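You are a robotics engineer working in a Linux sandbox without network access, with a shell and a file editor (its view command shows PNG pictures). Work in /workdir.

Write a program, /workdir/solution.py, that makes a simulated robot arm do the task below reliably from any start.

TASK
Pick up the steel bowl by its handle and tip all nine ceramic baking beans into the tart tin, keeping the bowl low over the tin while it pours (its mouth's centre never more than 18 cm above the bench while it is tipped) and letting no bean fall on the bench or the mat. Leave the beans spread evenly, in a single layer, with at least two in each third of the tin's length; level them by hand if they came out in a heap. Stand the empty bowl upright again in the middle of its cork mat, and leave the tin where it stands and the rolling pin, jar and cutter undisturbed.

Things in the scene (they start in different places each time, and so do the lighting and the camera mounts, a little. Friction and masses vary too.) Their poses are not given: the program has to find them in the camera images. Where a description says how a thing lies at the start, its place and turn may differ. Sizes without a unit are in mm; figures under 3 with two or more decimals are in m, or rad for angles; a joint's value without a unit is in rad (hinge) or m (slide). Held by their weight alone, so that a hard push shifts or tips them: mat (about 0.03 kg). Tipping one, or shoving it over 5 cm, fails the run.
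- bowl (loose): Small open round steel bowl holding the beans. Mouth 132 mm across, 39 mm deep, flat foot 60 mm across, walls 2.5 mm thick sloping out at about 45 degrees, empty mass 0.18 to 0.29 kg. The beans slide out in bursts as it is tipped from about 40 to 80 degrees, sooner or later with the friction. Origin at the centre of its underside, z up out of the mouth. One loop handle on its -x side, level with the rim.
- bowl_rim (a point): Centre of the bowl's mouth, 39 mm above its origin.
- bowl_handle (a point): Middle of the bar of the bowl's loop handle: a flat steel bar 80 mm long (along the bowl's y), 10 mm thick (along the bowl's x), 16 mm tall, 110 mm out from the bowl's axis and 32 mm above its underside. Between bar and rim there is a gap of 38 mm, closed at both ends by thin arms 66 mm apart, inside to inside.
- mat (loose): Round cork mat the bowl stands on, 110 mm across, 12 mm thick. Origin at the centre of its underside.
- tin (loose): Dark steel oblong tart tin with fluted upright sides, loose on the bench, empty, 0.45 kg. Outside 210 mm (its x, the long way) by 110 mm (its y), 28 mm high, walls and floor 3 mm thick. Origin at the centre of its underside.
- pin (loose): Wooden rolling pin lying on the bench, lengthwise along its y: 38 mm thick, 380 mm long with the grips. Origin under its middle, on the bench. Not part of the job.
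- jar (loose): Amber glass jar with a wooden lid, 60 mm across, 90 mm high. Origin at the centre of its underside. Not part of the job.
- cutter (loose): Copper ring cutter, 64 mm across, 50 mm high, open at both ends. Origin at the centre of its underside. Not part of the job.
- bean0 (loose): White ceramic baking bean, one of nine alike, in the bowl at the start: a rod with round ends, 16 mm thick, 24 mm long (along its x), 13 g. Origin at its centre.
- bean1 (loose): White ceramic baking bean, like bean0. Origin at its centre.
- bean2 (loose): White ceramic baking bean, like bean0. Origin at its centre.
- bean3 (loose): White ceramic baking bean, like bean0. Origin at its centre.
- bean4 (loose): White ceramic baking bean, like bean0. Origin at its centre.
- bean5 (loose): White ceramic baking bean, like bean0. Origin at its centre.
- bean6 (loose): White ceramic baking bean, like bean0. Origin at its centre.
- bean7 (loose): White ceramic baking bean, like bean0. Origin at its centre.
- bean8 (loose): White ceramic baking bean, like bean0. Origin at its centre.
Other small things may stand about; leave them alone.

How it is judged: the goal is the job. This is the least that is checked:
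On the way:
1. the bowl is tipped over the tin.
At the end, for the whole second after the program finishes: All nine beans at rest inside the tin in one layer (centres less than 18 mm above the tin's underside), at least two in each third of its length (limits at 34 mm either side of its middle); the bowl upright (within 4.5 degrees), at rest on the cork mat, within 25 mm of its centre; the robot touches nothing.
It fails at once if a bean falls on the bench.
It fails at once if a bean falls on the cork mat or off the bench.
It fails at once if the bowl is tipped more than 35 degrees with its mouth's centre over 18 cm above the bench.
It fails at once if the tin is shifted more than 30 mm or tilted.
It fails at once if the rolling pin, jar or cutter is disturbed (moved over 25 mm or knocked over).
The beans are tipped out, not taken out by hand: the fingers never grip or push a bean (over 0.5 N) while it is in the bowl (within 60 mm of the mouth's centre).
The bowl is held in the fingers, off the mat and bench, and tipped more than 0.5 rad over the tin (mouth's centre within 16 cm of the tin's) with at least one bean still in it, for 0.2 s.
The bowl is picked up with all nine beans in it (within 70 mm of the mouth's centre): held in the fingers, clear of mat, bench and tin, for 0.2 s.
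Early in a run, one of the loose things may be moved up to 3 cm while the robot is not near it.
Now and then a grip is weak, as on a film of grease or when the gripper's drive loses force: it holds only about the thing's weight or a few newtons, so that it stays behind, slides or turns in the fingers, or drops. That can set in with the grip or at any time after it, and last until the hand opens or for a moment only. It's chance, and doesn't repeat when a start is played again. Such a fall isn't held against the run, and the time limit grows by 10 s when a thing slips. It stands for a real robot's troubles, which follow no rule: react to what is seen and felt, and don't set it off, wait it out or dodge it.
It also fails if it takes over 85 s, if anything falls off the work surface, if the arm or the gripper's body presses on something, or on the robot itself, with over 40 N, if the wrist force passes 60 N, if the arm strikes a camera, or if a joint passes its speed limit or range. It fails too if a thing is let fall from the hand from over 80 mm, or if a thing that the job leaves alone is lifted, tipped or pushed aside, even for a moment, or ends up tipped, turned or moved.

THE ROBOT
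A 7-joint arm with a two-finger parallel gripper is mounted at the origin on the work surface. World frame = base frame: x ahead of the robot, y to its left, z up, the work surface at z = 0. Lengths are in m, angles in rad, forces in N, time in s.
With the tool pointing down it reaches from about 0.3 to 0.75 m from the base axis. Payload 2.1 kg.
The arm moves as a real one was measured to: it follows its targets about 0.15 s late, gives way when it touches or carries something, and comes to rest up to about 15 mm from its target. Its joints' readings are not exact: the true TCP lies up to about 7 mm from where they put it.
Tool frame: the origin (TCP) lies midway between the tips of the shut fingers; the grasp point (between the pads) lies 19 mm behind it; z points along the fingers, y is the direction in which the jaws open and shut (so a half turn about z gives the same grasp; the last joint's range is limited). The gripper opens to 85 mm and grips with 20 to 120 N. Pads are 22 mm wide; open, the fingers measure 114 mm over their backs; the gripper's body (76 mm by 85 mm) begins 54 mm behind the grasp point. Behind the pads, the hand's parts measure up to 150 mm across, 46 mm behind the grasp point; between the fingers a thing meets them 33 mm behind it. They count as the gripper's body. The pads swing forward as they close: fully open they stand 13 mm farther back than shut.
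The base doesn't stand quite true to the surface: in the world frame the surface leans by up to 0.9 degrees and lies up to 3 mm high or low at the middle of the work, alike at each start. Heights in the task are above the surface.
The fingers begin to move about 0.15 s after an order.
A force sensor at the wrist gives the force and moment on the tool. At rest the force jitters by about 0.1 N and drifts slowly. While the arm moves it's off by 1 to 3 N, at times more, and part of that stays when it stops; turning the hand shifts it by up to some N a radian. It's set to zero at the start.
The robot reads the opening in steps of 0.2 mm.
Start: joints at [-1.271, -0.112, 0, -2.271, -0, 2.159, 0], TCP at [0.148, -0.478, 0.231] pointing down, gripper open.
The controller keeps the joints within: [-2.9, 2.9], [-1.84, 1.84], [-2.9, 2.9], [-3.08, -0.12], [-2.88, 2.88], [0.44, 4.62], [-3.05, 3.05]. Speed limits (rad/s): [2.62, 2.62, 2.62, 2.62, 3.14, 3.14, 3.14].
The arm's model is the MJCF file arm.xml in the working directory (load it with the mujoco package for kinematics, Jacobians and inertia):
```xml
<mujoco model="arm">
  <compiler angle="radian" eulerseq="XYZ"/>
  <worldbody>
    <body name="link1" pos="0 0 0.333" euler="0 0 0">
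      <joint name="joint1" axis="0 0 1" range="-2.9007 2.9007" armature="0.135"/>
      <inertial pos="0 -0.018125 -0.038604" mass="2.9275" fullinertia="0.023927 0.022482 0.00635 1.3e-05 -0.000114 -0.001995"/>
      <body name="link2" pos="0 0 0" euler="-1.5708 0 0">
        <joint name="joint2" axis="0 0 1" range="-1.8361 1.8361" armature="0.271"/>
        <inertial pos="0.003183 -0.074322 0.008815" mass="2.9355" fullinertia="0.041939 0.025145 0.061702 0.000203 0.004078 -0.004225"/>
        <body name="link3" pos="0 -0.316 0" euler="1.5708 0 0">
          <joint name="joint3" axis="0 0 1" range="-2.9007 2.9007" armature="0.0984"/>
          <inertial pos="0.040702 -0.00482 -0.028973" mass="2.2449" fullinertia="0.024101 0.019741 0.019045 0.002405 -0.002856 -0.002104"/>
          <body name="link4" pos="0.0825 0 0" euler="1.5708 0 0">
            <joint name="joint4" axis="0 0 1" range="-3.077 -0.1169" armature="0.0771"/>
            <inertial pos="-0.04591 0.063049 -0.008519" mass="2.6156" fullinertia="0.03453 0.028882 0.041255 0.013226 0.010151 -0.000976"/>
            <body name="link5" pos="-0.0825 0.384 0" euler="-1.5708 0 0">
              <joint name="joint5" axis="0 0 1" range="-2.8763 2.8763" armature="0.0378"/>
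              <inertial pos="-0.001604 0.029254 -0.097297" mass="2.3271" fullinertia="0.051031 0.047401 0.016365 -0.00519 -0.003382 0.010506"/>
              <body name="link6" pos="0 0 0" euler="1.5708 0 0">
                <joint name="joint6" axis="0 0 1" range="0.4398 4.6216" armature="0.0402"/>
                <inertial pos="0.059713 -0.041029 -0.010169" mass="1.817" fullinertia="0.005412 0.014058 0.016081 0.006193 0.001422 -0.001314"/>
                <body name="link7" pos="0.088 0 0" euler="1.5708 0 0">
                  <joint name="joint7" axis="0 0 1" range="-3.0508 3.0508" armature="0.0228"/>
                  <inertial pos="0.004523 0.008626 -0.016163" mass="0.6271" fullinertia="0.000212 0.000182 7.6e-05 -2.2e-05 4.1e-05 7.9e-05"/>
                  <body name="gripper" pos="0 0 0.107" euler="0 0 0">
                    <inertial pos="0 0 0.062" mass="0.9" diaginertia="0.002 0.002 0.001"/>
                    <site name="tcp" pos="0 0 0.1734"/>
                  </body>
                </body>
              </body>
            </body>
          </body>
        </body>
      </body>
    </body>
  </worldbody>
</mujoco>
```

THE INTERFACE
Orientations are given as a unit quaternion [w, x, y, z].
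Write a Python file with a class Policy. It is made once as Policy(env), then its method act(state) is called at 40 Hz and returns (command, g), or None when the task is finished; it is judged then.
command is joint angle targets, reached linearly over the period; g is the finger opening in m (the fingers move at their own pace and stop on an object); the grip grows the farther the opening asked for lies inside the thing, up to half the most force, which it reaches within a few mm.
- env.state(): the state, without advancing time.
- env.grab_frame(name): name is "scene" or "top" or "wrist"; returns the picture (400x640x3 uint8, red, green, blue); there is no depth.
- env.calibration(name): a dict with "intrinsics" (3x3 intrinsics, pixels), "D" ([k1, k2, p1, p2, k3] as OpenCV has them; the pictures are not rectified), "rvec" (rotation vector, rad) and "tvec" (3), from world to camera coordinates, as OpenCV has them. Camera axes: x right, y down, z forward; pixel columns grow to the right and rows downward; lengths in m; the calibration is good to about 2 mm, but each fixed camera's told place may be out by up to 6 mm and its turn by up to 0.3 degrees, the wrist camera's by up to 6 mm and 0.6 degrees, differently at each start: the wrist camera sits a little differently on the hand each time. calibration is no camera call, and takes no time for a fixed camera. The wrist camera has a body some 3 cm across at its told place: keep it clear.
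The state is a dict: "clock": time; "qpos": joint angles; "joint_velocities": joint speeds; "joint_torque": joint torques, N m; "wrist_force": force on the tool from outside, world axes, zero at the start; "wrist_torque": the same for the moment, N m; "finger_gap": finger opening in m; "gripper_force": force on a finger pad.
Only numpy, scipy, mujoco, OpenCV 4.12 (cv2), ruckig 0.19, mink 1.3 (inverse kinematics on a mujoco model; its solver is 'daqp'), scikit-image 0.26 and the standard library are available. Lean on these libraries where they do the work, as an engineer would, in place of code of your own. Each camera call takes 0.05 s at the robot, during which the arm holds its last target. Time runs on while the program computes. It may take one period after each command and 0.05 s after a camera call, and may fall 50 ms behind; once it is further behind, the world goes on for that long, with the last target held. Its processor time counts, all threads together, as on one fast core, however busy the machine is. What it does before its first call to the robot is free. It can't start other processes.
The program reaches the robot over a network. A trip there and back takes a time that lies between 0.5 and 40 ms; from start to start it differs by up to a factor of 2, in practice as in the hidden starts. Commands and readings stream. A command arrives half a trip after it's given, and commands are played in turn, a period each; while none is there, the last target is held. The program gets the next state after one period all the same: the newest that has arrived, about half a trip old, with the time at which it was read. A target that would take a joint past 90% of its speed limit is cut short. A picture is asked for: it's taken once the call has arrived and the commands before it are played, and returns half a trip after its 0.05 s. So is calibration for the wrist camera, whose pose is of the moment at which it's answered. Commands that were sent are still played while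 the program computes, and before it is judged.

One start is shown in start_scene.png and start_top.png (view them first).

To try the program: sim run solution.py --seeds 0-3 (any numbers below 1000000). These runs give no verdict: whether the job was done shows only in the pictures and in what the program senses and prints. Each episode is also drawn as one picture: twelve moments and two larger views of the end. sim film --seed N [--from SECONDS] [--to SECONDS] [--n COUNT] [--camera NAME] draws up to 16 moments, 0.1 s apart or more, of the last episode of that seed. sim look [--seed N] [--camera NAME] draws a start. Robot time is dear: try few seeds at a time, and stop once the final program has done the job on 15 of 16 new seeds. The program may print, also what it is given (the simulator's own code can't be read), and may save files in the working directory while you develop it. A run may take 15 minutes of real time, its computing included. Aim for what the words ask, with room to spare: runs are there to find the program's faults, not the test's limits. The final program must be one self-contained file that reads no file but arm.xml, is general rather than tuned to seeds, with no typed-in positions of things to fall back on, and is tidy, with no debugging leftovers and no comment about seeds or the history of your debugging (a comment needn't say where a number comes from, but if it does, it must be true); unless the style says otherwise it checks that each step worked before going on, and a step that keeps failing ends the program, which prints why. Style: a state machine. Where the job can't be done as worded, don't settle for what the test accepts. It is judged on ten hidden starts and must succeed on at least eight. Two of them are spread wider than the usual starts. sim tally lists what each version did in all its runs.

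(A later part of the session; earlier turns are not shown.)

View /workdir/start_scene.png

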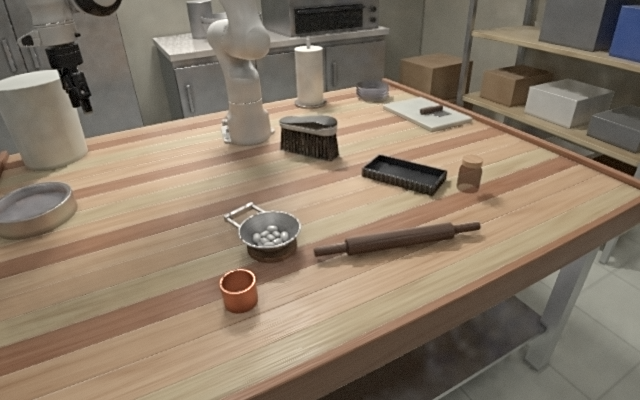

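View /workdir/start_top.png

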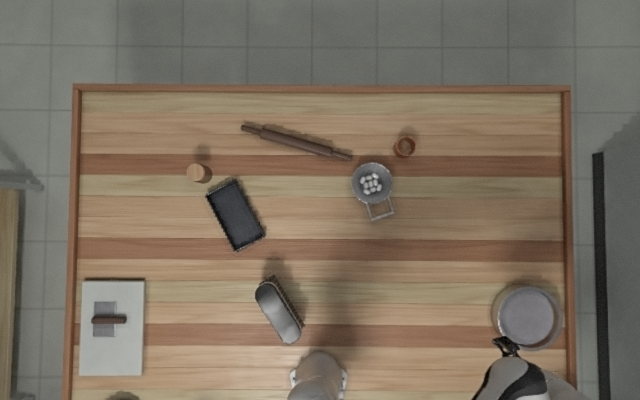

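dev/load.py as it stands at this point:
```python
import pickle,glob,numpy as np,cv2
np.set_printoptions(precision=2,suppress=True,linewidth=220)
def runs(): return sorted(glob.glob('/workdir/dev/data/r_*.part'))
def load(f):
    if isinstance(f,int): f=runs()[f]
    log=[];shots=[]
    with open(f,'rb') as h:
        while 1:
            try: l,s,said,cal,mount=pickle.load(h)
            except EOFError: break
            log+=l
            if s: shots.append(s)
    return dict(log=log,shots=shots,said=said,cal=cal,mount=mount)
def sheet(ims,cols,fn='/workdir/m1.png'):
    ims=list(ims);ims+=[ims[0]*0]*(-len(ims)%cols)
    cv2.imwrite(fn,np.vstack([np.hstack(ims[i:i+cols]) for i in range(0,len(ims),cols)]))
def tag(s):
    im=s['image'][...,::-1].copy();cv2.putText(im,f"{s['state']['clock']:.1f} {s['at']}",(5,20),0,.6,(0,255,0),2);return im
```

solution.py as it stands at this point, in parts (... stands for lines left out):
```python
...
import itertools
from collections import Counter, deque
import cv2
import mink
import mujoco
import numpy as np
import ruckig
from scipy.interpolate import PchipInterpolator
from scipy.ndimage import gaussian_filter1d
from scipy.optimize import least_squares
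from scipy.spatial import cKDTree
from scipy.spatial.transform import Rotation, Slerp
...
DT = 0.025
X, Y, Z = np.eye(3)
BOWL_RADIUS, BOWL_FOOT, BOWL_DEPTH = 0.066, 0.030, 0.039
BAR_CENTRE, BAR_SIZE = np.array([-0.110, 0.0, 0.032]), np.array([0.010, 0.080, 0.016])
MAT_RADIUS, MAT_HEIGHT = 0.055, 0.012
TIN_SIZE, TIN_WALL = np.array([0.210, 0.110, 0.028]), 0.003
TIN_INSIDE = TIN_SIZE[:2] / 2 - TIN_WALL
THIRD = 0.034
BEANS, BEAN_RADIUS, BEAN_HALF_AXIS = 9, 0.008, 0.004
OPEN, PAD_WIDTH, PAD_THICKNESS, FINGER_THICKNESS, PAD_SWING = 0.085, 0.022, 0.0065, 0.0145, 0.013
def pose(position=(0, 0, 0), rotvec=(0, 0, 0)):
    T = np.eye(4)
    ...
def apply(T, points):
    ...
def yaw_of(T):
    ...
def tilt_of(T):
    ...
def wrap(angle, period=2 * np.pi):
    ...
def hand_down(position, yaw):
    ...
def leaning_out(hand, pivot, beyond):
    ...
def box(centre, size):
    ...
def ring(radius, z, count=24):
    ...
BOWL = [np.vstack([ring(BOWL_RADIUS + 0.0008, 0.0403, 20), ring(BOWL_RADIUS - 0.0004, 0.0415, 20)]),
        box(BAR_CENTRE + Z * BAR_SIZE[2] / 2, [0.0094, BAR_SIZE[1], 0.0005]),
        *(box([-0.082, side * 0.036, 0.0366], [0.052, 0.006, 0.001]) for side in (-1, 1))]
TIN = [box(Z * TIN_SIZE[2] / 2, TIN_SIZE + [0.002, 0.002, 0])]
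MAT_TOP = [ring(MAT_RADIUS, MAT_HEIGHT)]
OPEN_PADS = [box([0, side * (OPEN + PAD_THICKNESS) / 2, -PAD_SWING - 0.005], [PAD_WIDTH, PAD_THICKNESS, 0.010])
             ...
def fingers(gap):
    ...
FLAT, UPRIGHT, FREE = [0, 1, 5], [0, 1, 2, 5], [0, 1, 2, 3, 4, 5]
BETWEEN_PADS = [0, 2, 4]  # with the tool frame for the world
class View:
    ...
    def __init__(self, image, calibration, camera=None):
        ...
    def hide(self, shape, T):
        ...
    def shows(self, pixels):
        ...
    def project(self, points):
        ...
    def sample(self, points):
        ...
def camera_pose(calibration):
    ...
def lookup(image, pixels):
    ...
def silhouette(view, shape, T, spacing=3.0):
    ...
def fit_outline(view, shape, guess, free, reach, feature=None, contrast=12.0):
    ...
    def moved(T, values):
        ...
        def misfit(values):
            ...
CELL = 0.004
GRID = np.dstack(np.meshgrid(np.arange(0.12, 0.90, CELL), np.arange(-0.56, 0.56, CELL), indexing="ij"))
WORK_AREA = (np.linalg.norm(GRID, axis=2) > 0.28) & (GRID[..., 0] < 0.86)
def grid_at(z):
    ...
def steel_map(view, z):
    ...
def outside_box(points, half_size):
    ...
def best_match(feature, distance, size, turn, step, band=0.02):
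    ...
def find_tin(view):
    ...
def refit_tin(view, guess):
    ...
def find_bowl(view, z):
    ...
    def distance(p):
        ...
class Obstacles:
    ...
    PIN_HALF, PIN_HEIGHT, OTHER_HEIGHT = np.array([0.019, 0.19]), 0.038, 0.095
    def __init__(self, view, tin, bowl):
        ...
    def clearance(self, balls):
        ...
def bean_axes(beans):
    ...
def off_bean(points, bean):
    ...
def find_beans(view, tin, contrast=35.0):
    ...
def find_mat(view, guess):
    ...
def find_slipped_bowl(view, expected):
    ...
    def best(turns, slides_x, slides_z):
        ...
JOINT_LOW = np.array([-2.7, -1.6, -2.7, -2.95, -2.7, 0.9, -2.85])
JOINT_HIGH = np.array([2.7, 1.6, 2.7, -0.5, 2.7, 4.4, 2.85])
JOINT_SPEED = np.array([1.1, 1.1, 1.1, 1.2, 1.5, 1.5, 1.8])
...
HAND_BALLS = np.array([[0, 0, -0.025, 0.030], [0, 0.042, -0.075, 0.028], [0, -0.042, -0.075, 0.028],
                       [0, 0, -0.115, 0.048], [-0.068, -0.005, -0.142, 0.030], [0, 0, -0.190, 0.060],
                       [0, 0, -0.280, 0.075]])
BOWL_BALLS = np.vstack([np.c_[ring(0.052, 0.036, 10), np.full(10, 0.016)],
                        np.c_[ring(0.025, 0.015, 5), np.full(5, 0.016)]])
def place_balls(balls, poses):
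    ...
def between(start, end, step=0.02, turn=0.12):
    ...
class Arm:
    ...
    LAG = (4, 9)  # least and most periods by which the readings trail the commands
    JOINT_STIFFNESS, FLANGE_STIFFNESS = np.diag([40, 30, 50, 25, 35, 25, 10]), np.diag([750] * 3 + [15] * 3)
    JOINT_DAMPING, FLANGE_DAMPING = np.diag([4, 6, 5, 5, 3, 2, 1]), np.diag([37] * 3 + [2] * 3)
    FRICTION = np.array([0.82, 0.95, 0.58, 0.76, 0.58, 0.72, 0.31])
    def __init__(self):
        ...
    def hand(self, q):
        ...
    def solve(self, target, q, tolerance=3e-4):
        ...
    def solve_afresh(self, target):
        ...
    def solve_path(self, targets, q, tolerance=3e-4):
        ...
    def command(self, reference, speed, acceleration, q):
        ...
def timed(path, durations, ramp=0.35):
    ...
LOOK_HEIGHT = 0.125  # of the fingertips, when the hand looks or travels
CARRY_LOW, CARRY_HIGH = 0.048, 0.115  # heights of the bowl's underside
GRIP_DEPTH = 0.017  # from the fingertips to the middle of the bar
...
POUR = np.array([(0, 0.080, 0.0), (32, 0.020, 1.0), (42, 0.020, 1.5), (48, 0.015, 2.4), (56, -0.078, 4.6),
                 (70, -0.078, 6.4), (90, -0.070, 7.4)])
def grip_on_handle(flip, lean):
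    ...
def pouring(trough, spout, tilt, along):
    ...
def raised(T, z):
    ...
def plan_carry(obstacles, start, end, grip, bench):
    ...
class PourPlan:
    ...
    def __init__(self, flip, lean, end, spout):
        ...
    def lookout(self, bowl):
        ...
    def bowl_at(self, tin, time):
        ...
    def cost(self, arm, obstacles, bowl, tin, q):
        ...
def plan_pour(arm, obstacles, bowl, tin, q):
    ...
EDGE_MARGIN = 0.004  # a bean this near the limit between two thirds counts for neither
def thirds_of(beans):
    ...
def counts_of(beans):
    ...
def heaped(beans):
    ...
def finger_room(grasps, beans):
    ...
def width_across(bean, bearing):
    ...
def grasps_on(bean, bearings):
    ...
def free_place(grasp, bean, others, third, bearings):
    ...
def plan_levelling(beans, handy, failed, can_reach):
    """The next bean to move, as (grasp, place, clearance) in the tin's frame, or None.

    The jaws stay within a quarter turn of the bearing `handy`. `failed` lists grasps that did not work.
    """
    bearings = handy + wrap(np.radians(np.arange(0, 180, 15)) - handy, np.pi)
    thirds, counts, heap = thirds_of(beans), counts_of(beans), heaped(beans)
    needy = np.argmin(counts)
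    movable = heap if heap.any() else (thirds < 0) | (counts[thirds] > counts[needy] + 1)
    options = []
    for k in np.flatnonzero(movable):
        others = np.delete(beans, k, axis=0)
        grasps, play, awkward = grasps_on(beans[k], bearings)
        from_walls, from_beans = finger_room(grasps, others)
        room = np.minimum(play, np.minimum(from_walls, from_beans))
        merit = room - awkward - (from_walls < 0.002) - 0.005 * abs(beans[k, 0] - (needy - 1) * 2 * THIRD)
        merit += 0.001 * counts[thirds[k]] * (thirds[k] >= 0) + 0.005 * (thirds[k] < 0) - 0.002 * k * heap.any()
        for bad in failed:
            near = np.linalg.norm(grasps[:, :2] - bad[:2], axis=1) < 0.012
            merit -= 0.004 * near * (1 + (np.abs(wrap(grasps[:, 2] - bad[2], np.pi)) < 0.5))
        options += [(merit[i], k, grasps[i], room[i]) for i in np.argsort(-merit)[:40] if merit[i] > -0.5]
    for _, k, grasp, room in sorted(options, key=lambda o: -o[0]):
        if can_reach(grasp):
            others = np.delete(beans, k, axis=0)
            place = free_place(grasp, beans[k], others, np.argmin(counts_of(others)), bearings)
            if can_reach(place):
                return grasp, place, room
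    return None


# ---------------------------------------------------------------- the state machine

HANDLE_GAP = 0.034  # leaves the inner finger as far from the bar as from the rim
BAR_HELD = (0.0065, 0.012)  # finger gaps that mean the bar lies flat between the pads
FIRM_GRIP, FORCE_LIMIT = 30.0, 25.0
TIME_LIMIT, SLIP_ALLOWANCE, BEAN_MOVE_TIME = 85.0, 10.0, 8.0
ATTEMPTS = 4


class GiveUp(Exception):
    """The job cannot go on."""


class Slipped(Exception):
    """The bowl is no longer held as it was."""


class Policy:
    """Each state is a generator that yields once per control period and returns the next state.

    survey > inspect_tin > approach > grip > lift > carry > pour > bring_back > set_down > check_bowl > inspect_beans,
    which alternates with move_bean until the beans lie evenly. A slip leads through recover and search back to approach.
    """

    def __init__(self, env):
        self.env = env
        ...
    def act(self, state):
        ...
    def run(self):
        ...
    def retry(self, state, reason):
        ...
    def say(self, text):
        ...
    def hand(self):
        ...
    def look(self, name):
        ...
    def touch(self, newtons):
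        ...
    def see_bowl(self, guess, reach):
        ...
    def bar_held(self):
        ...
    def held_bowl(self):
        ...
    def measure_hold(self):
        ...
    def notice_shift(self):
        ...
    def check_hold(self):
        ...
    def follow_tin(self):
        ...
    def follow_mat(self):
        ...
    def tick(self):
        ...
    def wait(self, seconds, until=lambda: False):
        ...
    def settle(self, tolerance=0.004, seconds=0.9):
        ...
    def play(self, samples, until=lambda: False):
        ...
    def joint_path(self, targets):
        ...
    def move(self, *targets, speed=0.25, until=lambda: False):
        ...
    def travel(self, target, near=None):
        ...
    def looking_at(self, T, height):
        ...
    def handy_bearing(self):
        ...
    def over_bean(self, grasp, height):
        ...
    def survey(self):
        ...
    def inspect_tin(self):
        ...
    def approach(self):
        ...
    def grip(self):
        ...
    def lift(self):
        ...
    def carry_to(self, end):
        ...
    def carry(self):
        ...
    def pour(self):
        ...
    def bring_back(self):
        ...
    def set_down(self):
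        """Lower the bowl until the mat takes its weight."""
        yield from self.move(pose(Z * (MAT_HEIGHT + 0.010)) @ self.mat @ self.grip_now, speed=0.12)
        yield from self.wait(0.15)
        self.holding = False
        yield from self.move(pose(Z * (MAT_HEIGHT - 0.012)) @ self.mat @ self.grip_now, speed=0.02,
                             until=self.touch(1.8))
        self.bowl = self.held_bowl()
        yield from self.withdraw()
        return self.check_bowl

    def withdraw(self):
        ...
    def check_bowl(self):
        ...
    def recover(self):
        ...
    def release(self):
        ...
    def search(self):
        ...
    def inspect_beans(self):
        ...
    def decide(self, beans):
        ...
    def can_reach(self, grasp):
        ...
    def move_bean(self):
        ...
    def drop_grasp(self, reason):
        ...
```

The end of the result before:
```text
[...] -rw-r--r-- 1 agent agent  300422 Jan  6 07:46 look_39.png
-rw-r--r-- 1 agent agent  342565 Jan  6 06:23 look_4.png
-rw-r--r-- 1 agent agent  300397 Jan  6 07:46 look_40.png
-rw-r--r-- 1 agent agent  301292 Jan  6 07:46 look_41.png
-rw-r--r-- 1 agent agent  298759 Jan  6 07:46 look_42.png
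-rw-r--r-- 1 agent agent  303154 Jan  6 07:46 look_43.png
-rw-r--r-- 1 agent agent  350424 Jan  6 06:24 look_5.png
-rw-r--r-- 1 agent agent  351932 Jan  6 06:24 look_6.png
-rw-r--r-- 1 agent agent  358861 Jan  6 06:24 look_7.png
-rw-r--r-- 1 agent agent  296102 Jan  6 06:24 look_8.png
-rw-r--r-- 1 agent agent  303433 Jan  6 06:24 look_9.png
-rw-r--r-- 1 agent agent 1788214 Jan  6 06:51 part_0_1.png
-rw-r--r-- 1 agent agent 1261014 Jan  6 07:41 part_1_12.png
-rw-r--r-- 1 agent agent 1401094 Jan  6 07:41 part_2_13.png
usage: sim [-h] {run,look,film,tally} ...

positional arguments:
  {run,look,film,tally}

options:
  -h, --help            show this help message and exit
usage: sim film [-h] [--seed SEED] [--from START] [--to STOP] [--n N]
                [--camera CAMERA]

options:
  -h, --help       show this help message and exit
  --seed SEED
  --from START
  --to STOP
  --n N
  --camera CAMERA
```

```bash
cd /workdir && cat > dev/tinmove.py <<'E'
from load import *
import sys
exec(open('/workdir/solution.py').read())
for k in map(int,sys.argv[1:]):
    D=load(k);print('run',k,runs()[k][-25:])
    for s in D['shots']:
        if s['tin'] is None: continue
        if s['name']=='wrist' and s['at'].startswith(('inspect','move_bean')):
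            v=View(s['image'],D['cal']['wrist'],s['camera']);v.hide(fingers(s['state']['finger_gap']),s['hand'])
            t,sh=fit_outline(v,TIN,s['tin'],UPRIGHT,40)
            print(f"  {s['state']['clock']:.1f} {s['at']:14s} wrist",(t[:3,3]*1000).round(1),f'{np.degrees(yaw_of(t)):.1f} {sh:.2f}')
        if s['name']=='scene':
            v=View(s['image'],D['cal']['scene']);t,sh=refit_tin(v,s['tin'])
            print(f"  {s['state']['clock']:.1f} {s['at']:14s} scene",(t[:3,3]*1000).round(1),f'{np.degrees(yaw_of(t)):.1f} {sh:.2f}')
    L=D['log'];F=np.array([l[2] for l in L]);T=np.array([l[0] for l in L])
    print('  said',[(round(a,1),b) for a,b in D['said'] if b in('grip','pour','set_down','check_bowl','move_bean') or ' ' in b])
E
cd dev; python tinmove.py 6 7 8 9 10 11 12 13 14
```

```text
run 6 r_1799219292.622.pkl.part
  3.2 inspect_tin    wrist [620.3  30.2   2.1] 139.3 0.92
  3.4 [ 5.5107 -0.2744 -0.2915] 0.63 [616.9965  25.7978   1.82  ] 0.92 scene [616.8  33.    1.8] 141.6 0.91
  5.3 [ 562.6644 -311.7666   21.7437] 3.0 0.99 scene [616.7  32.9   1.8] 141.5 0.90
  10.1 hold 0.98 1.9 [0.5267 0.     1.606 ] scene [616.9  32.6   1.8] 141.8 0.89
  12.8 hold 0.61 11.8 [4.1244 0.     7.7366] scene [612.8  38.    1.8] 140.0 0.69
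  12.9 the tin has moved 4 mm scene [613.4  38.2   1.8] 139.6 0.67
  25.7 bring_back     scene [611.2  35.    1.8] 143.1 0.66
  33.7 inspect_beans  wrist [617.1  25.9   2. ] 139.4 0.93
  40.3 inspect_beans  wrist [616.6  25.9   1.9] 139.3 0.92
  47.4 inspect_beans  wrist [616.7  25.9   1.9] 139.3 0.93
  54.7 inspect_beans  wrist [616.3  25.9   2.1] 139.2 0.91
  said [(3.2, '[ 5.5107 -0.2744 -0.2915] 0.63 [616.9965  25.7978   1.82  ] 0.92'), (3.4, 'plan [  0. -60.] [ 0.     0.866 -0.5  ]'), (5.1, '[ 562.6644 -311.7666   21.7437] 3.0 0.99'), (6.8, '[ 564.3515 -309.9622   20.5876] 2.4 0.99'), (6.8, 'grip'), (9.9, 'hold 0.98 1.9 [0.5267 0.     1.606 ]'), (10.1, 'tin 0.96 [ 1.1283 -1.1135  0.    ] -0.005'), (12.7, 'hold 0.61 11.8 [4.1244 0.     7.7366]'), (12.8, 'tin 0.65 [-3.6483  2.2005  0.    ] 0.014'), (12.8, 'the tin has moved 4 mm'), (12.9, 'mat 0.91 [-1.4473  0.3685  0.    ]'), (13.5, 'pour'), (15.7, 'hold 0.41 14.7 [-1.3192  0.     -2.9733]'), (20.0, 'hold 0.71 8.8 [-1.8598  0.     -4.2404]'), (22.9, 'hold 0.31 2.9 [0.4074 0.     1.1256]'), (25.6, 'hold 0.59 10.9 [1.4253 0.     3.4984]'), (25.7, 'mat 0.91 [-0.0762  0.2804  0.    ]'), (28.4, 'hold 0.97 5.9 [-1.0968  0.     -2.0195]'), (28.4, 'set_down'), (31.9, 'check_bowl'), (32.0, "the bowl stands 3 mm off the mat's centre, tilted 3 deg"), (33.7, 'beans per third: [0 6 3]'), (33.7, '[-21. -10.  -2.  16.  16.  18.  42.  70.  71.]'), (33.7, 'move_bean'), (33.7, '[ 17.5    -15.5981  30.0022  31.6569] [-58.75   -14.5981] 4.8'), (34.9, '[-0.3086  0.7787 -0.5555] 0.66'), (36.1, '[-1.4126  0.5966  2.5418] [-0.5782  0.5014  0.0804]'), (38.7, '12.9 59'), (40.3, 'beans per third: [1 5 3]'), (40.3, '[-59. -20. -10.  -2.  17.  18.  42.  71.  71.]'), (40.3, 'move_bean'), (40.3, '[21.2426  7.7574 45.0033 33.7274] [-64.2574  15.7574] 4.7'), (41.9, '[ 1.225   0.6646 -1.408 ] 0.69'), (43.1, '[-0.7719  0.263   2.5758] [-0.8453  0.3789  0.0902]'), (45.7, '19.7 59'), (47.4, 'beans per third: [2 4 3]'), (47.4, '[-67. -59. -21. -10.  -2.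  18.  42.  70.  71.]'), (47.4, 'move_bean'), (47.4, '[-10.      11.       0.      31.6569] [-64.375 -34.   ] 4.1'), (48.9, '[ 1.458   2.0815 -1.0837] 0.45'), (50.1, '[-0.9143 -0.3642  2.1291] [-0.2022  0.2996 -0.1501]'), (52.6, '17.2 59'), (54.7, 'beans per third: [3 3 3]'), (54.7, '[-67. -65. -53. -21.  -2.  18.  42.  71.  71.]')]
run 7 r_1799219292.813.pkl.part
  2.6 inspect_tin    wrist [ 661.1 -281.9    1.8] 144.9 0.91
  2.7 [-0.3107  0.4952  3.5508] 0.59 [ 660.8776 -281.3891    5.3865] 0.91 scene [ 656.3 -271.7    5.4] 146.0 0.91
  5.7 [637.5257  92.017   10.6438] 1.4 1.00 scene [ 656.4 -272.     5.4] 146.1 0.96
  10.0 hold 0.97 4.4 [-1.4865  0.      3.4556] scene [ 656.5 -271.9    5.4] 146.1 0.96
  13.1 hold 0.53 4.6 [-1.5836  0.      3.5477] scene [ 654.6 -271.9    5.4] 146.6 0.75
  13.2 tin 0.25 [ 2.4236 -1.3613  0.    ] -0.006 scene [ 654.7 -272.     5.4] 146.6 0.76
  26.2 bring_back     scene [ 654.4 -271.8    5.4] 146.7 0.71
  35.3 inspect_beans  wrist [ 660.4 -281.5    5.5] 144.7 0.88
  39.8 inspect_beans  wrist [ 659.9 -281.5    5.4] 144.7 0.91
  47.5 inspect_beans  wrist [ 659.7 -281.6    5.3] 144.7 0.90
  55.7 inspect_beans  wrist [ 660.  -281.6    5.5] 144.7 0.91
  63.0 inspect_beans  wrist [ 659.7 -281.5    5.1] 144.6 0.91
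  said [(2.6, '[-0.3107  0.4952  3.5508] 0.59 [ 660.8776 -281.3891    5.3865] 0.91'), (2.7, 'plan [ 0. 90.] [ 0.     -0.9659 -0.2588]'), (5.5, '[637.5257  92.017   10.6438] 1.4 1.00'), (6.7, '[637.4739  94.471   12.3938] 1.2 0.99'), (6.7, 'grip'), (9.9, 'hold 0.97 4.4 [-1.4865  0.      3.4556]'), (10.0, 'tin 0.54 [-0.6221  0.2836  0.    ] -0.000'), (13.1, 'hold 0.53 4.6 [-1.5836  0.      3.5477]'), (13.1, 'tin 0.25 [ 2.4236 -1.3613  0.    ] -0.006'), (13.2, 'mat 0.77 [-2.4797  0.2619  0.    ]'), (13.9, 'pour'), (16.1, 'hold 0.36 41.5 [-2.4477  0.     17.0489]'), (20.4, 'hold 0.60 4.4 [-2.2833  0.      2.7485]'), (23.4, 'hold 0.21 14.0 [-7.8615  0.     -8.751 ]'), (26.1, 'hold 0.44 16.5 [-1.5968  0.      8.1424]'), (26.2, 'mat 0.77 [0.1916 0.0502 0.    ]'), (29.3, 'hold 0.96 6.0 [-1.9566  0.      3.4855]'), (29.3, 'set_down'), (32.6, 'check_bowl'), (32.8, "the bowl stands 3 mm off the mat's centre, tilted 1 deg"), (35.3, 'beans per third: [1 5 1]'), (35.3, '[-55. -28. -27.   0.   8.  18.  33.  35.  71.]'), (35.3, 'move_bean'), (35.3, '[-28.     -1.    150.011  26.   ] [-64.375  20.   ] 5.0'), (37.0, '[ 0.5033  1.2844 -0.7917] 0.69'), (38.2, '[-0.6054  0.0579  3.0386] [ 0.7457 -0.2764  0.0496]'), (38.5, 'the fingers missed the bean'), (39.8, 'beans per third: [1 5 1]'), (39.8, '[-55. -30. -27.   0.   8.  18.  33.  35.  71.]'), (39.8, 'move_bean'), (39.8, '[ 35. -24.   0.  26.] [-68.5  20. ] 5.0'), (41.3, '[ 0.1882  1.0344 -0.5203] 0.68'), (42.5, '[-0.8052  0.6054  2.7974] [1.0951 0.206  0.0667]'), (45.3, '13.1 59'), (47.5, 'beans per third: [2 5 1]'), (47.5, '[-68. -55. -30. -27.   0.   8.  18.  33.  71.]'), (47.5, 'move_bean'), (47.5, '[20.5981  2.5    60.0044 33.7274] [ 71.0981 -13.5   ] 5.0'), (49.5, '[ 0.9871  2.1114 -0.0703] 0.70'), (51.1, '[-1.6324  0.5359  3.2798] [ 0.7374 -0.0394  0.0759]'), (53.5, '19.3 59'), (55.7, 'beans per third: [2 4 2]'), (55.7, '[-68. -55. -30. -27.   0.   7.  31.  70.  71.]'), (55.7, 'move_bean'), (55.7, '[ 1.5529 15.2044 15.0011 23.    ]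 [-66.9471  -1.7956] 3.5'), (57.1, '[ 1.0629  1.502  -1.2579] 0.57'), (58.3, '[-1.2897  1.2274  3.0972] [ 1.2111  0.1719 -0.0882]'), (60.8, '12.9 59'), (63.0, 'beans per third: [3 3 2]'), (63.0, '[-67. -67. -55. -30. -27.   7.  32.  70.  71.]')]
run 8 r_1799219293.182.pkl.part
  2.1 inspect_tin    wrist [ 664.1 -254.8    2.2] 11.3 0.91
  2.2 [4.4403 4.2385 1.4085] 0.61 [ 667.2522 -249.4973    3.5971] 0.91 scene [ 669.4 -238.5    3.6] 12.3 0.92
  5.0 [618.4162 213.2635  13.0462] 2.2 0.98 scene [ 669.6 -238.2    3.6] 12.4 1.00
  9.3 hold 0.94 3.1 [1.8191 0.     2.0091] scene [ 669.5 -238.2    3.6] 12.3 1.00
  12.2 hold 0.38 23.5 [-0.5057  0.      8.6093] scene [ 668.1 -237.9    3.6] 12.3 0.71
  12.3 tin 0.27 [-42.6014  -4.3761   0.    ] -0.047 scene [ 668.3 -237.9    3.6] 12.4 0.73
  25.6 bring_back     scene [ 668.  -237.7    3.6] 12.2 0.71
  33.9 inspect_beans  wrist [ 667.5 -249.4    3.3] 11.3 0.91
  40.6 inspect_beans  wrist [ 673.6 -247.6    2.8] 10.2 0.93
  47.8 inspect_beans  wrist [ 675.9 -247.     3. ] 9.9 0.93
  54.5 inspect_beans  wrist [ 676.1 -247.     3.1] 9.8 0.93
  61.9 inspect_beans  wrist [ 676.6 -246.8    3.4] 9.9 0.93
  said [(2.1, '[4.4403 4.2385 1.4085] 0.61 [ 667.2522 -249.4973    3.5971] 0.91'), (2.2, 'plan [180. -50.] [0. 1. 0.]'), (4.9, '[618.4162 213.2635  13.0462] 2.2 0.98'), (6.1, '[617.5984 214.7342  12.824 ] 1.6 0.94'), (6.1, 'grip'), (9.3, 'hold 0.94 3.1 [1.8191 0.     2.0091]'), (9.3, 'tin 0.51 [-0.3335 -0.1197  0.    ] 0.002'), (12.2, 'hold 0.38 23.5 [-0.5057  0.      8.6093]'), (12.2, 'tin 0.27 [-42.6014  -4.3761   0.    ] -0.047'), (12.3, 'mat 0.96 [-0.5292 -6.4522  0.    ]'), (13.0, 'pour'), (15.2, 'hold 0.59 4.4 [1.513  0.     2.4977]'), (19.4, 'hold 0.55 3.8 [2.0935 0.     2.8208]'), (22.4, 'hold 0.26 1.3 [0.9827 0.     0.6711]'), (25.5, 'hold 0.42 14.6 [1.4917 0.     7.0849]'), (25.6, 'mat 0.96 [-0.201   0.0374  0.    ]'), (28.4, 'hold 0.94 3.3 [1.5566 0.     2.0771]'), (28.4, 'set_down'), (31.8, 'check_bowl'), (31.9, "the bowl stands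 3 mm off the mat's centre, tilted 2 deg"), (33.9, 'beans per third: [2 7 0]'), (33.9, '[-64. -39. -20. -15. -13.   4.  16.  20.  20.]'), (33.9, 'move_bean'), (33.9, '[20.7765 28.1022 15.0011 31.6569] [61.0265 25.1022] 5.0'), (35.7, '[-0.2291  2.4854  1.2385] 0.64'), (36.8, '[-0.3518  1.0267  4.3981] [ 0.2395 -0.3454  0.2995]'), (38.9, '13.9 59'), (40.6, 'beans per third: [2 6 1]'), (40.6, '[-65. -39. -20. -20. -14.   4.  18.  20.  51.]'), (40.6, 'move_bean'), (40.6, '[-20.7765  18.8978  15.0011  26.    ] [ 63.5985 -25.1022] 4.8'), (42.1, '[0.5695 1.5576 1.1641] 0.60'), (43.2, '[-0.8628  1.4148  3.8945] [-2.3069  0.7614  2.3324]'), (45.7, '12.9 59'), (47.8, 'beans per third: [2 5 2]'), (47.8, '[-66. -39. -20. -14.   5.  18.  20.  51.  60.]'), (47.8, 'move_bean'), (47.8, '[ 23.      -1.8038 150.011   33.7274] [-61.375   -2.8038] 3.9'), (49.0, '[0.822  3.1926 2.0065] 0.76'), (50.2, '[-1.2648 -0.3649  3.2758] [-0.1244  0.0346 -0.0212]'), (52.8, '19.7 59'), (54.5, 'beans per third: [3 4 2]'), (54.5, '[-66. -66. -39. -25. -19.   5.  18.  51.  60.]'), (54.5, 'move_bean'), (54.5, '[-25.      -8.       0.      33.7274] [64.375 -2.   ] 4.8'), (56.2, '[0.3009 2.9629 0.2319] 0.74'), (57.4, '[-0.5586  1.1562  2.2851] [-0.116  -0.0612  0.3327]'), (59.9, '19.0 59'), (61.9, 'beans per third: [3 3 3]'), (61.9, '[-68. -66. -39. -19.   5.  18.  50.  60.  63.]')]
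run 9 r_1799219748.397.pkl.part
  3.2 inspect_tin    wrist [483.4 144.2   5.5] 1.3 0.92
  3.4 [ 1.2 -1.3 -5.2] 0.63 [484.7 143.    0.3] 0.92 scene [479.3 145.7   0.3] 2.3 0.98
  6.0 [ 592.6 -166.6    7.8] 2.3 0.93 scene [479.5 145.5   0.3] 2.4 1.00
  10.8 hold 0.98 [-0.2  0.   0.5] scene [479.4 145.6   0.3] 2.2 1.00
  12.9 carry          scene [477.6 146.3   0.3] 1.7 0.81
  12.9 tin 0.00 [0. 0. 0.] 0.000 scene [477.6 146.5   0.3] 1.7 0.79
  26.1 bring_back     scene [477.9 145.3   0.3] 2.5 0.78
  33.6 inspect_beans  wrist [484.7 143.4   0.2] 1.4 0.91
  40.4 inspect_beans  wrist [483.8 142.4  -0.2] 1.2 0.91
  47.2 inspect_beans  wrist [484.1 142.5   0.3] 1.2 0.91
  53.8 inspect_beans  wrist [484.  142.6   0.2] 1.2 0.91
  60.8 inspect_beans  wrist [482.  144.9   0.2] 2.0 0.91
  said [(3.2, '[ 1.2 -1.3 -5.2] 0.63 [484.7 143.    0.3] 0.92'), (3.4, 'plan [180.  60.] [ 0.  -0.9 -0.5]'), (5.8, '[ 592.6 -166.6    7.8] 2.3 0.93'), (7.5, '[ 593.5 -164.1    9.7] 2.2 0.99'), (7.5, 'grip'), (10.7, 'hold 0.98 [-0.2  0.   0.5]'), (10.8, 'tin 0.79 [-0.8  0.3  0. ] 0.001'), (12.9, 'tin 0.00 [0. 0. 0.] 0.000'), (12.9, 'mat 1.00 [0.3 5.1 0. ]'), (13.6, 'pour'), (26.1, 'mat 1.00 [-0.   0.2  0. ]'), (28.1, 'hold 0.98 [0.1 0.  0.6]'), (28.1, 'set_down'), (31.4, 'check_bowl'), (31.5, "the bowl stands 4 mm off the mat's centre, tilted 2 deg"), (33.6, 'beans per third: [0 6 1]'), (33.6, '[-21. -11.   0.   3.   9.  17.  30.  31.  44.]'), (33.6, 'move_bean'), (33.6, '[-12.6  -7.2  15.   28.1] [-61.8 -22.2] 3.8'), (35.1, '[-1.   2.7 -0.8] 0.51'), (36.4, '[-0.8 -0.8  2.2] [-1.5 -1.7  1.1]'), (38.7, '13.1 55'), (40.4, 'beans per third: [1 5 1]'), (40.4, '[-62. -21.   0.   3.   9.  17.  30.  31.  44.]'), (40.4, 'move_bean'), (40.4, '[-26.2  15.  120.   26. ] [-69.6  17. ] 5.0'), (41.8, '[-1.3  2.1 -0.2] 0.66'), (43.1, '[-0.9 -0.3  3.1] [-1.  -0.6  0.3]'), (45.4, '13.1 49'), (47.2, 'beans per third: [2 4 1]'), (47.2, '[-64. -61.   0.   4.   9.  17.  30.  31.  44.]'), (47.2, 'move_bean'), (47.2, '[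 -0.2  15.8 135.   28.1] [68.4 -8.2] 5.0'), (48.4, '[-1.2  2.  -0.5] 0.70'), (49.6, '[-0.7 -0.4  2.9] [-1.2 -0.9 -0.2]'), (52.2, '13.1 51'), (53.8, 'beans per third: [2 3 2]'), (53.8, '[-64. -62.   0.   9.  17.  30.  31.  44.  72.]'), (53.8, 'move_bean'), (53.8, '[ 34.2  -4.8 135.   32.9] [-47.8 -11.8] 4.0'), (55.4, '[-1.1  1.5 -1. ] 0.68'), (56.6, '[-0.1 -0.3  2. ] [-2.6 -0.7  2.4]'), (59.1, '19.2 59'), (60.8, 'beans per third: [3 3 2]'), (60.8, '[-73. -63. -51. -16.   9.  13.  31.  44.  73.]')]
run 10 r_1799219748.401.pkl.part
  2.6 inspect_tin    wrist [ 646.8 -238.3    3.3] 131.3 0.90
  2.8 [-3.4 -0.8  1.4] 0.64 [ 649.8 -236.6    4.7] 0.89 scene [ 650.4 -229.1    4.7] 133.4 0.90
  5.4 [586.6 115.8   7.7] 0.9 0.99 scene [ 650.8 -229.4    4.7] 133.5 0.91
  9.8 hold 0.91 [-0.9  0.   0.1] scene [ 651.  -229.6    4.7] 133.7 0.90
  13.2 carry          scene [ 650.9 -229.8    4.7] 133.3 0.93
  13.3 tin 0.81 [-0.2 -0.2  0. ] 0.009 scene [ 650.9 -229.8    4.7] 133.4 0.96
  27.0 bring_back     scene [ 649.2 -230.1    4.7] 134.0 0.70
  36.6 inspect_beans  wrist [ 649.5 -237.2    4.8] 131.3 0.89
  44.0 inspect_beans  wrist [ 649.2 -236.4    4.6] 131.2 0.91
  said [(2.6, '[-3.4 -0.8  1.4] 0.64 [ 649.8 -236.6    4.7] 0.89'), (2.8, 'plan [ 0. 90.] [ 0.  -0.9 -0.5]'), (5.2, '[586.6 115.8   7.7] 0.9 0.99'), (6.5, '[586.8 117.8  10.3] 0.6 0.99'), (6.5, 'grip'), (9.7, 'hold 0.91 [-0.9  0.   0.1]'), (9.8, 'tin 0.98 [ 0.1 -0.2  0. ] 0.003'), (13.2, 'tin 0.81 [-0.2 -0.2  0. ] 0.009'), (13.3, 'mat 1.00 [ 5.  -6.9  0. ]'), (14.6, 'pour'), (27.0, 'mat 1.00 [0.1 0.1 0. ]'), (30.3, 'hold 0.95 [0.1 0.  0.8]'), (30.3, 'set_down'), (34.1, 'check_bowl'), (34.2, "the bowl stands 1 mm off the mat's centre, tilted 1 deg"), (36.6, 'beans per third: [4 3 1]'), (36.6, '[-68. -60. -42. -42. -11.  -3.  23.  34.  55.]'), (36.6, 'move_bean'), (36.6, '[-42.  -2. 105.  26.] [76.8 16. ] 4.6'), (38.1, '[-12.4  19.4  -1.9] 0.68'), (39.4, '[-1.2 -0.5  3.1] [-0.2 -0.3  0.2]'), (42.2, '13.1 54'), (44.0, 'beans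 per third: [3 3 2]'), (44.0, '[-74. -68. -42. -11.  -3.  23.  34.  55.  76.]')]
run 11 r_1799219748.597.pkl.part
  3.1 inspect_tin    wrist [493.2 167.2   2.6] 69.2 0.91
  3.2 [ 0.5  0.4 -3.6] 0.62 [492.9 167.7  -1. ] 0.91 scene [489.8 167.4  -1. ] 70.0 0.98
  5.7 [ 593.4 -190.5    7.7] 2.1 0.94 scene [490.  167.5  -1. ] 69.8 1.00
  10.4 hold 0.97 [-0.5  0.  -0.3] scene [490.  167.7  -1. ] 69.7 1.00
  13.0 carry          scene [488.8 168.9  -1. ] 70.5 0.89
  13.1 tin 0.95 [0.9 2.2 0. ] -0.002 scene [489.  168.6  -1. ] 70.4 0.88
  25.8 bring_back     scene [489.1 168.5  -1. ] 71.0 0.83
  33.7 inspect_beans  wrist [493.  167.9  -0.9] 69.3 0.90
  40.7 inspect_beans  wrist [496.3 172.6  -0.8] 67.4 0.93
  49.0 inspect_beans  wrist [496.2 172.5  -1.1] 67.4 0.94
  said [(3.1, '[ 0.5  0.4 -3.6] 0.62 [492.9 167.7  -1. ] 0.91'), (3.2, 'plan [180.  90.] [ 0.  -0.9 -0.5]'), (5.5, '[ 593.4 -190.5    7.7] 2.1 0.94'), (7.2, '[ 594.6 -188.1    9.5] 1.9 0.96'), (7.2, 'grip'), (10.3, 'hold 0.97 [-0.5  0.  -0.3]'), (10.4, 'tin 1.00 [0.  0.2 0. ] -0.003'), (13.0, 'tin 0.95 [0.9 2.2 0. ] -0.002'), (13.1, 'mat 0.93 [-6.6  5.6  0. ]'), (13.7, 'pour'), (25.8, 'mat 0.93 [ 0.3 -0.3  0. ]'), (28.4, 'hold 0.99 [-0.3  0.   0.3]'), (28.4, 'set_down'), (31.6, 'check_bowl'), (31.7, "the bowl stands 4 mm off the mat's centre, tilted 2 deg"), (33.7, 'beans per third: [6 2 0]'), (33.7, '[-92. -87. -73. -70. -49. -46. -11.  19.  34.]'), (33.7, 'move_bean'), (33.7, '[34.  35.   0.  33.7] [56.1 26. ] 5.0'), (35.3, '[-0.9  1.1  1.1] 0.41'), (36.4, '[-0.4 -0.2  2.1] [-1.9 -0.5  2.8]'), (38.6, '19.3 59'), (40.7, 'beans per third: [6 2 1]'), (40.7, '[-91. -85. -73. -63. -49. -43. -11.  19.  49.]'), (40.7, 'move_bean'), (40.7, '[-88.  -12.   90.   26.9] [ 77.9 -12. ] 2.0'), (42.8, '[ 1.2  4.2 -1.5] 0.31'), (44.0, '[-0.7 -0.1  2.4] [-0.4 -0.3 -0.2]'), (47.1, '16.5 59'), (49.0, 'beans per third: [5 2 2]'), (49.0, '[-91. -73. -63. -49. -43. -11.  19.  49.  80.]')]
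run 12 r_1799219748.847.pkl.part
  3.1 inspect_tin    wrist [532.9  92.9   2.5] 132.9 0.91
  3.3 [ 2.5  2.6 -2. ] 0.61 [529.2  93.1   0.5] 0.90 scene [538.4  95.    0.5] 134.5 0.95
  5.6 [ 538.9 -252.7    9.5] 1.6 0.99 scene [538.2  95.    0.5] 134.6 0.93
  10.4 hold 0.94 [1.2 0.  3.2] scene [538.3  95.    0.5] 134.6 0.95
  12.4 carry          scene [537.2  95.5   0.5] 134.9 0.76
  12.5 the tin has moved 9 mm scene [537.1  95.7   0.5] 134.8 0.75
  25.1 bring_back     scene [536.4  95.7   0.5] 135.0 0.73
  32.4 inspect_beans  wrist [529.3  93.3   0.7] 133.1 0.91
  39.1 inspect_beans  wrist [528.9  93.1   0.5] 132.9 0.91
  46.0 inspect_beans  wrist [527.2  93.7   0.1] 132.6 0.92
  said [(3.1, '[ 2.5  2.6 -2. ] 0.61 [529.2  93.1   0.5] 0.90'), (3.3, 'plan [ 0. 60.] [ 0.  -0.9 -0.5]'), (5.4, '[ 538.9 -252.7    9.5] 1.6 0.99'), (6.8, '[ 539.8 -251.3   11.8] 1.3 0.99'), (6.8, 'grip'), (10.3, 'hold 0.94 [1.2 0.  3.2]'), (10.4, 'tin 0.64 [ 4.6 -4.1  0. ] 0.003'), (10.4, 'the tin has moved 6 mm'), (12.4, 'tin 0.71 [-6.9  5.5  0. ] -0.001'), (12.4, 'the tin has moved 9 mm'), (12.5, 'mat 1.00 [4.1 1.2 0. ]'), (13.2, 'pour'), (25.1, 'mat 1.00 [0.1 0.1 0. ]'), (27.1, 'hold 0.97 [-0.3  0.  -0.8]'), (27.1, 'set_down'), (30.2, 'check_bowl'), (30.3, "the bowl stands 3 mm off the mat's centre, tilted 1 deg"), (32.4, 'beans per third: [2 7 0]'), (32.4, '[-43. -42. -17. -15.  -8.  -8.  11.  11.  17.]'), (32.4, 'move_bean'), (32.4, '[-11.   -0.2 150.   32.9] [57.2 -9.2] 5.0'), (33.8, '[-0.3  0.9 -0.1] 0.66'), (35.0, '[-1.2 -0.6  2.5] [1.3 0.1 0.2]'), (37.5, '18.7 59'), (39.1, 'beans per third: [2 6 1]'), (39.1, '[-43. -42. -17. -15.  -8.  11.  11.  17.  59.]'), (39.1, 'move_bean'), (39.1, '[14.  14.8 30.  34. ] [55.  18.8] 3.3'), (40.8, '[ 0.5  0.9 -0.6] 0.58'), (42.0, '[-0.7  0.2  2.1] [1.  0.9 0.5]'), (44.4, '19.8 59'), (46.0, 'beans per third: [2 5 2]'), (46.0, '[-43. -42. -17. -15.  -8.  11.  17.  51.  59.]')]
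run 13 r_1799220154.658.pkl.part
  3.1 inspect_tin    wrist [534.2 187.6   1.8] 22.6 0.92
  3.3 [ 0.9 -1.9 -2.9] 0.60 [532.  187.6  -1. ] 0.91 scene [520.2 194.2  -1. ] 24.0 0.99
  5.9 [ 602.4 -178.     9.7] 1.0 0.98 scene [520.2 194.3  -1. ] 24.0 0.99
  10.4 hold 0.96 [-0.4  0.   2. ] scene [520.2 194.2  -1. ] 23.9 0.97
  12.5 carry          scene [518.3 194.   -1. ] 23.4 0.82
  12.6 tin 0.97 [-1.9  0.7  0. ] -0.033 scene [518.  194.9  -1. ] 23.0 0.85
  25.6 bring_back     scene [518.  194.2  -1. ] 23.7 0.81
  33.2 inspect_beans  wrist [532.  187.6  -1.2] 22.6 0.91
  41.4 inspect_beans  wrist [531.5 188.   -1.2] 22.1 0.92
  47.6 inspect_beans  wrist [531.6 187.8  -0.9] 22.1 0.92
  55.1 inspect_beans  wrist [531.3 187.8  -0.8] 22.1 0.92
  said [(3.1, '[ 0.9 -1.9 -2.9] 0.60 [532.  187.6  -1. ] 0.91'), (3.3, 'plan [180.  90.] [ 0.  -0.9 -0.5]'), (5.7, '[ 602.4 -178.     9.7] 1.0 0.98'), (7.0, '[ 603.4 -176.7   11.3] 1.1 0.99'), (7.0, 'grip'), (10.3, 'hold 0.96 [-0.4  0.   2. ]'), (10.4, 'tin 1.00 [-0.4  0.6  0. ] -0.013'), (12.5, 'tin 0.97 [-1.9  0.7  0. ] -0.033'), (12.6, 'mat 0.94 [4.5 2.  0. ]'), (13.2, 'pour'), (25.6, 'mat 0.94 [0.1 0.1 0. ]'), (27.6, 'hold 0.99 [-0.1  0.   0.4]'), (27.6, 'set_down'), (30.9, 'check_bowl'), (31.0, "the bowl stands 3 mm off the mat's centre, tilted 1 deg"), (33.2, 'beans per third: [5 4 0]'), (33.2, '[-92. -78. -71. -51. -41. -29. -12.   0.  18.]'), (33.2, 'move_bean'), (33.2, '[-41.  -4. 120.  26.] [64.4 -8. ] 5.0'), (35.4, '[-2.2 -0.3  0.5] 0.58'), (36.5, '[-0.8 -0.3  2.5] [-1.3 -0.3  1.4]'), (39.2, '13.1 55'), (41.4, 'beans per third: [4 4 1]'), (41.4, '[-91. -79. -70. -50. -29. -12.  -1.  19.  65.]'), (41.4, 'move_bean'), (41.4, '[ 3.2  2.8 45.  30. ] [56.2 15.8] 5.0'), (42.5, '[-2.3  1.8  0.5] 0.70'), (43.8, '[-1.5  0.4  3.2] [-0.1  0.2 -0.2]'), (46.0, '13.1 51'), (47.6, 'beans per third: [4 3 2]'), (47.6, '[-91. -79. -70. -50. -29. -12.  19.  53.  65.]'), (47.6, 'move_bean'), (47.6, '[-50. -34.   0.  34.] [ 64.4 -29. ] 5.0'), (49.2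, '[-0.9  1.6 -0.2] 0.73'), (50.4, '[-1.2 -0.4  2.8] [-0.  -0.2  0.2]'), (53.2, '19.8 59'), (55.1, 'beans per third: [3 3 3]'), (55.1, '[-91. -79. -70. -29. -12.  19.  53.  65.  65.]')]
run 14 r_1799220328.615.pkl.part
  2.0 inspect_tin    wrist [ 464.7 -290.7    1.7] 157.8 0.91
  2.1 [ 5.9 -1.3  0.9] 0.56 [ 465.5 -284.7    2.7] 0.91 scene [ 460.3 -279.7    2.7] 159.5 0.97
  4.2 [632.3 -27.7   8.6] 1.5 0.99 scene [ 460.7 -279.6    2.7] 159.4 0.96
  8.9 hold 0.92 [-0.9  0.   1.2] scene [ 460.6 -279.7    2.7] 159.6 0.97
  11.6 carry          scene [ 458.8 -280.1    2.7] 159.6 0.74
  11.7 the tin has moved 10 mm scene [ 458.6 -280.1    2.7] 159.6 0.74
  24.9 bring_back     scene [ 458.6 -280.4    2.7] 159.7 0.72
  32.2 inspect_beans  wrist [ 465.6 -284.7    2.4] 157.9 0.91
  38.9 inspect_beans  wrist [ 465.  -284.7    2.2] 157.9 0.92
  46.1 inspect_beans  wrist [ 471.3 -285.     2.3] 156.4 0.91
  said [(2.0, '[ 5.9 -1.3  0.9] 0.56 [ 465.5 -284.7    2.7] 0.91'), (2.1, 'plan [ 0. 90.] [ 0.  -0.9 -0.5]'), (4.0, '[632.3 -27.7   8.6] 1.5 0.99'), (5.3, '[632.2 -25.8  10.8] 1.3 0.97'), (5.3, 'grip'), (8.8, 'hold 0.92 [-0.9  0.   1.2]'), (8.9, 'tin 0.85 [ 7.2 -2.2  0. ] -0.009'), (8.9, 'the tin has moved 8 mm'), (11.6, 'tin 1.00 [-9.4  2.6  0. ] 0.007'), (11.6, 'the tin has moved 10 mm'), (11.7, 'mat 0.96 [-7.7 -0.6  0. ]'), (12.4, 'pour'), (24.9, 'mat 1.00 [0.8 0.  0. ]'), (27.5, 'hold 0.92 [-0.1  0.   0. ]'), (27.5, 'set_down'), (30.9, 'check_bowl'), (31.0, "the bowl stands 2 mm off the mat's centre, tilted 1 deg"), (32.2, 'beans per third: [1 3 4]'), (32.2, '[-41. -32. -29. -15.  14.  50.  80.  88.  94.]'), (32.2, 'move_bean'), (32.2, '[ 14.  -8. 150.  26.] [-68.5  20. ] 5.0'), (33.5, '[-0.3  2.1  0.7] 0.52'), (34.7, '[-0.4  0.1  2.7] [-1.4  0.5  1.5]'), (37.3, '13.1 55'), (38.9, 'beans per third: [2 2 4]'), (38.9, '[-68. -41. -32. -29. -15.  50.  80.  88.  94.]'), (38.9, 'move_bean'), (38.9, '[ 50.  -17.   45.   33.7] [-64.4  -4. ] 5.0'), (40.6, '[-1.8  3.7 -0.2] 0.64'), (41.7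, '[-0.5  0.3  2.9] [-2.2  0.9  5.7]'), (44.4, '19.0 59'), (46.1, 'beans per third: [3 2 3]'), (46.1, '[-67. -58. -39. -32. -27. -15.  67.  80.  87.]')]
```

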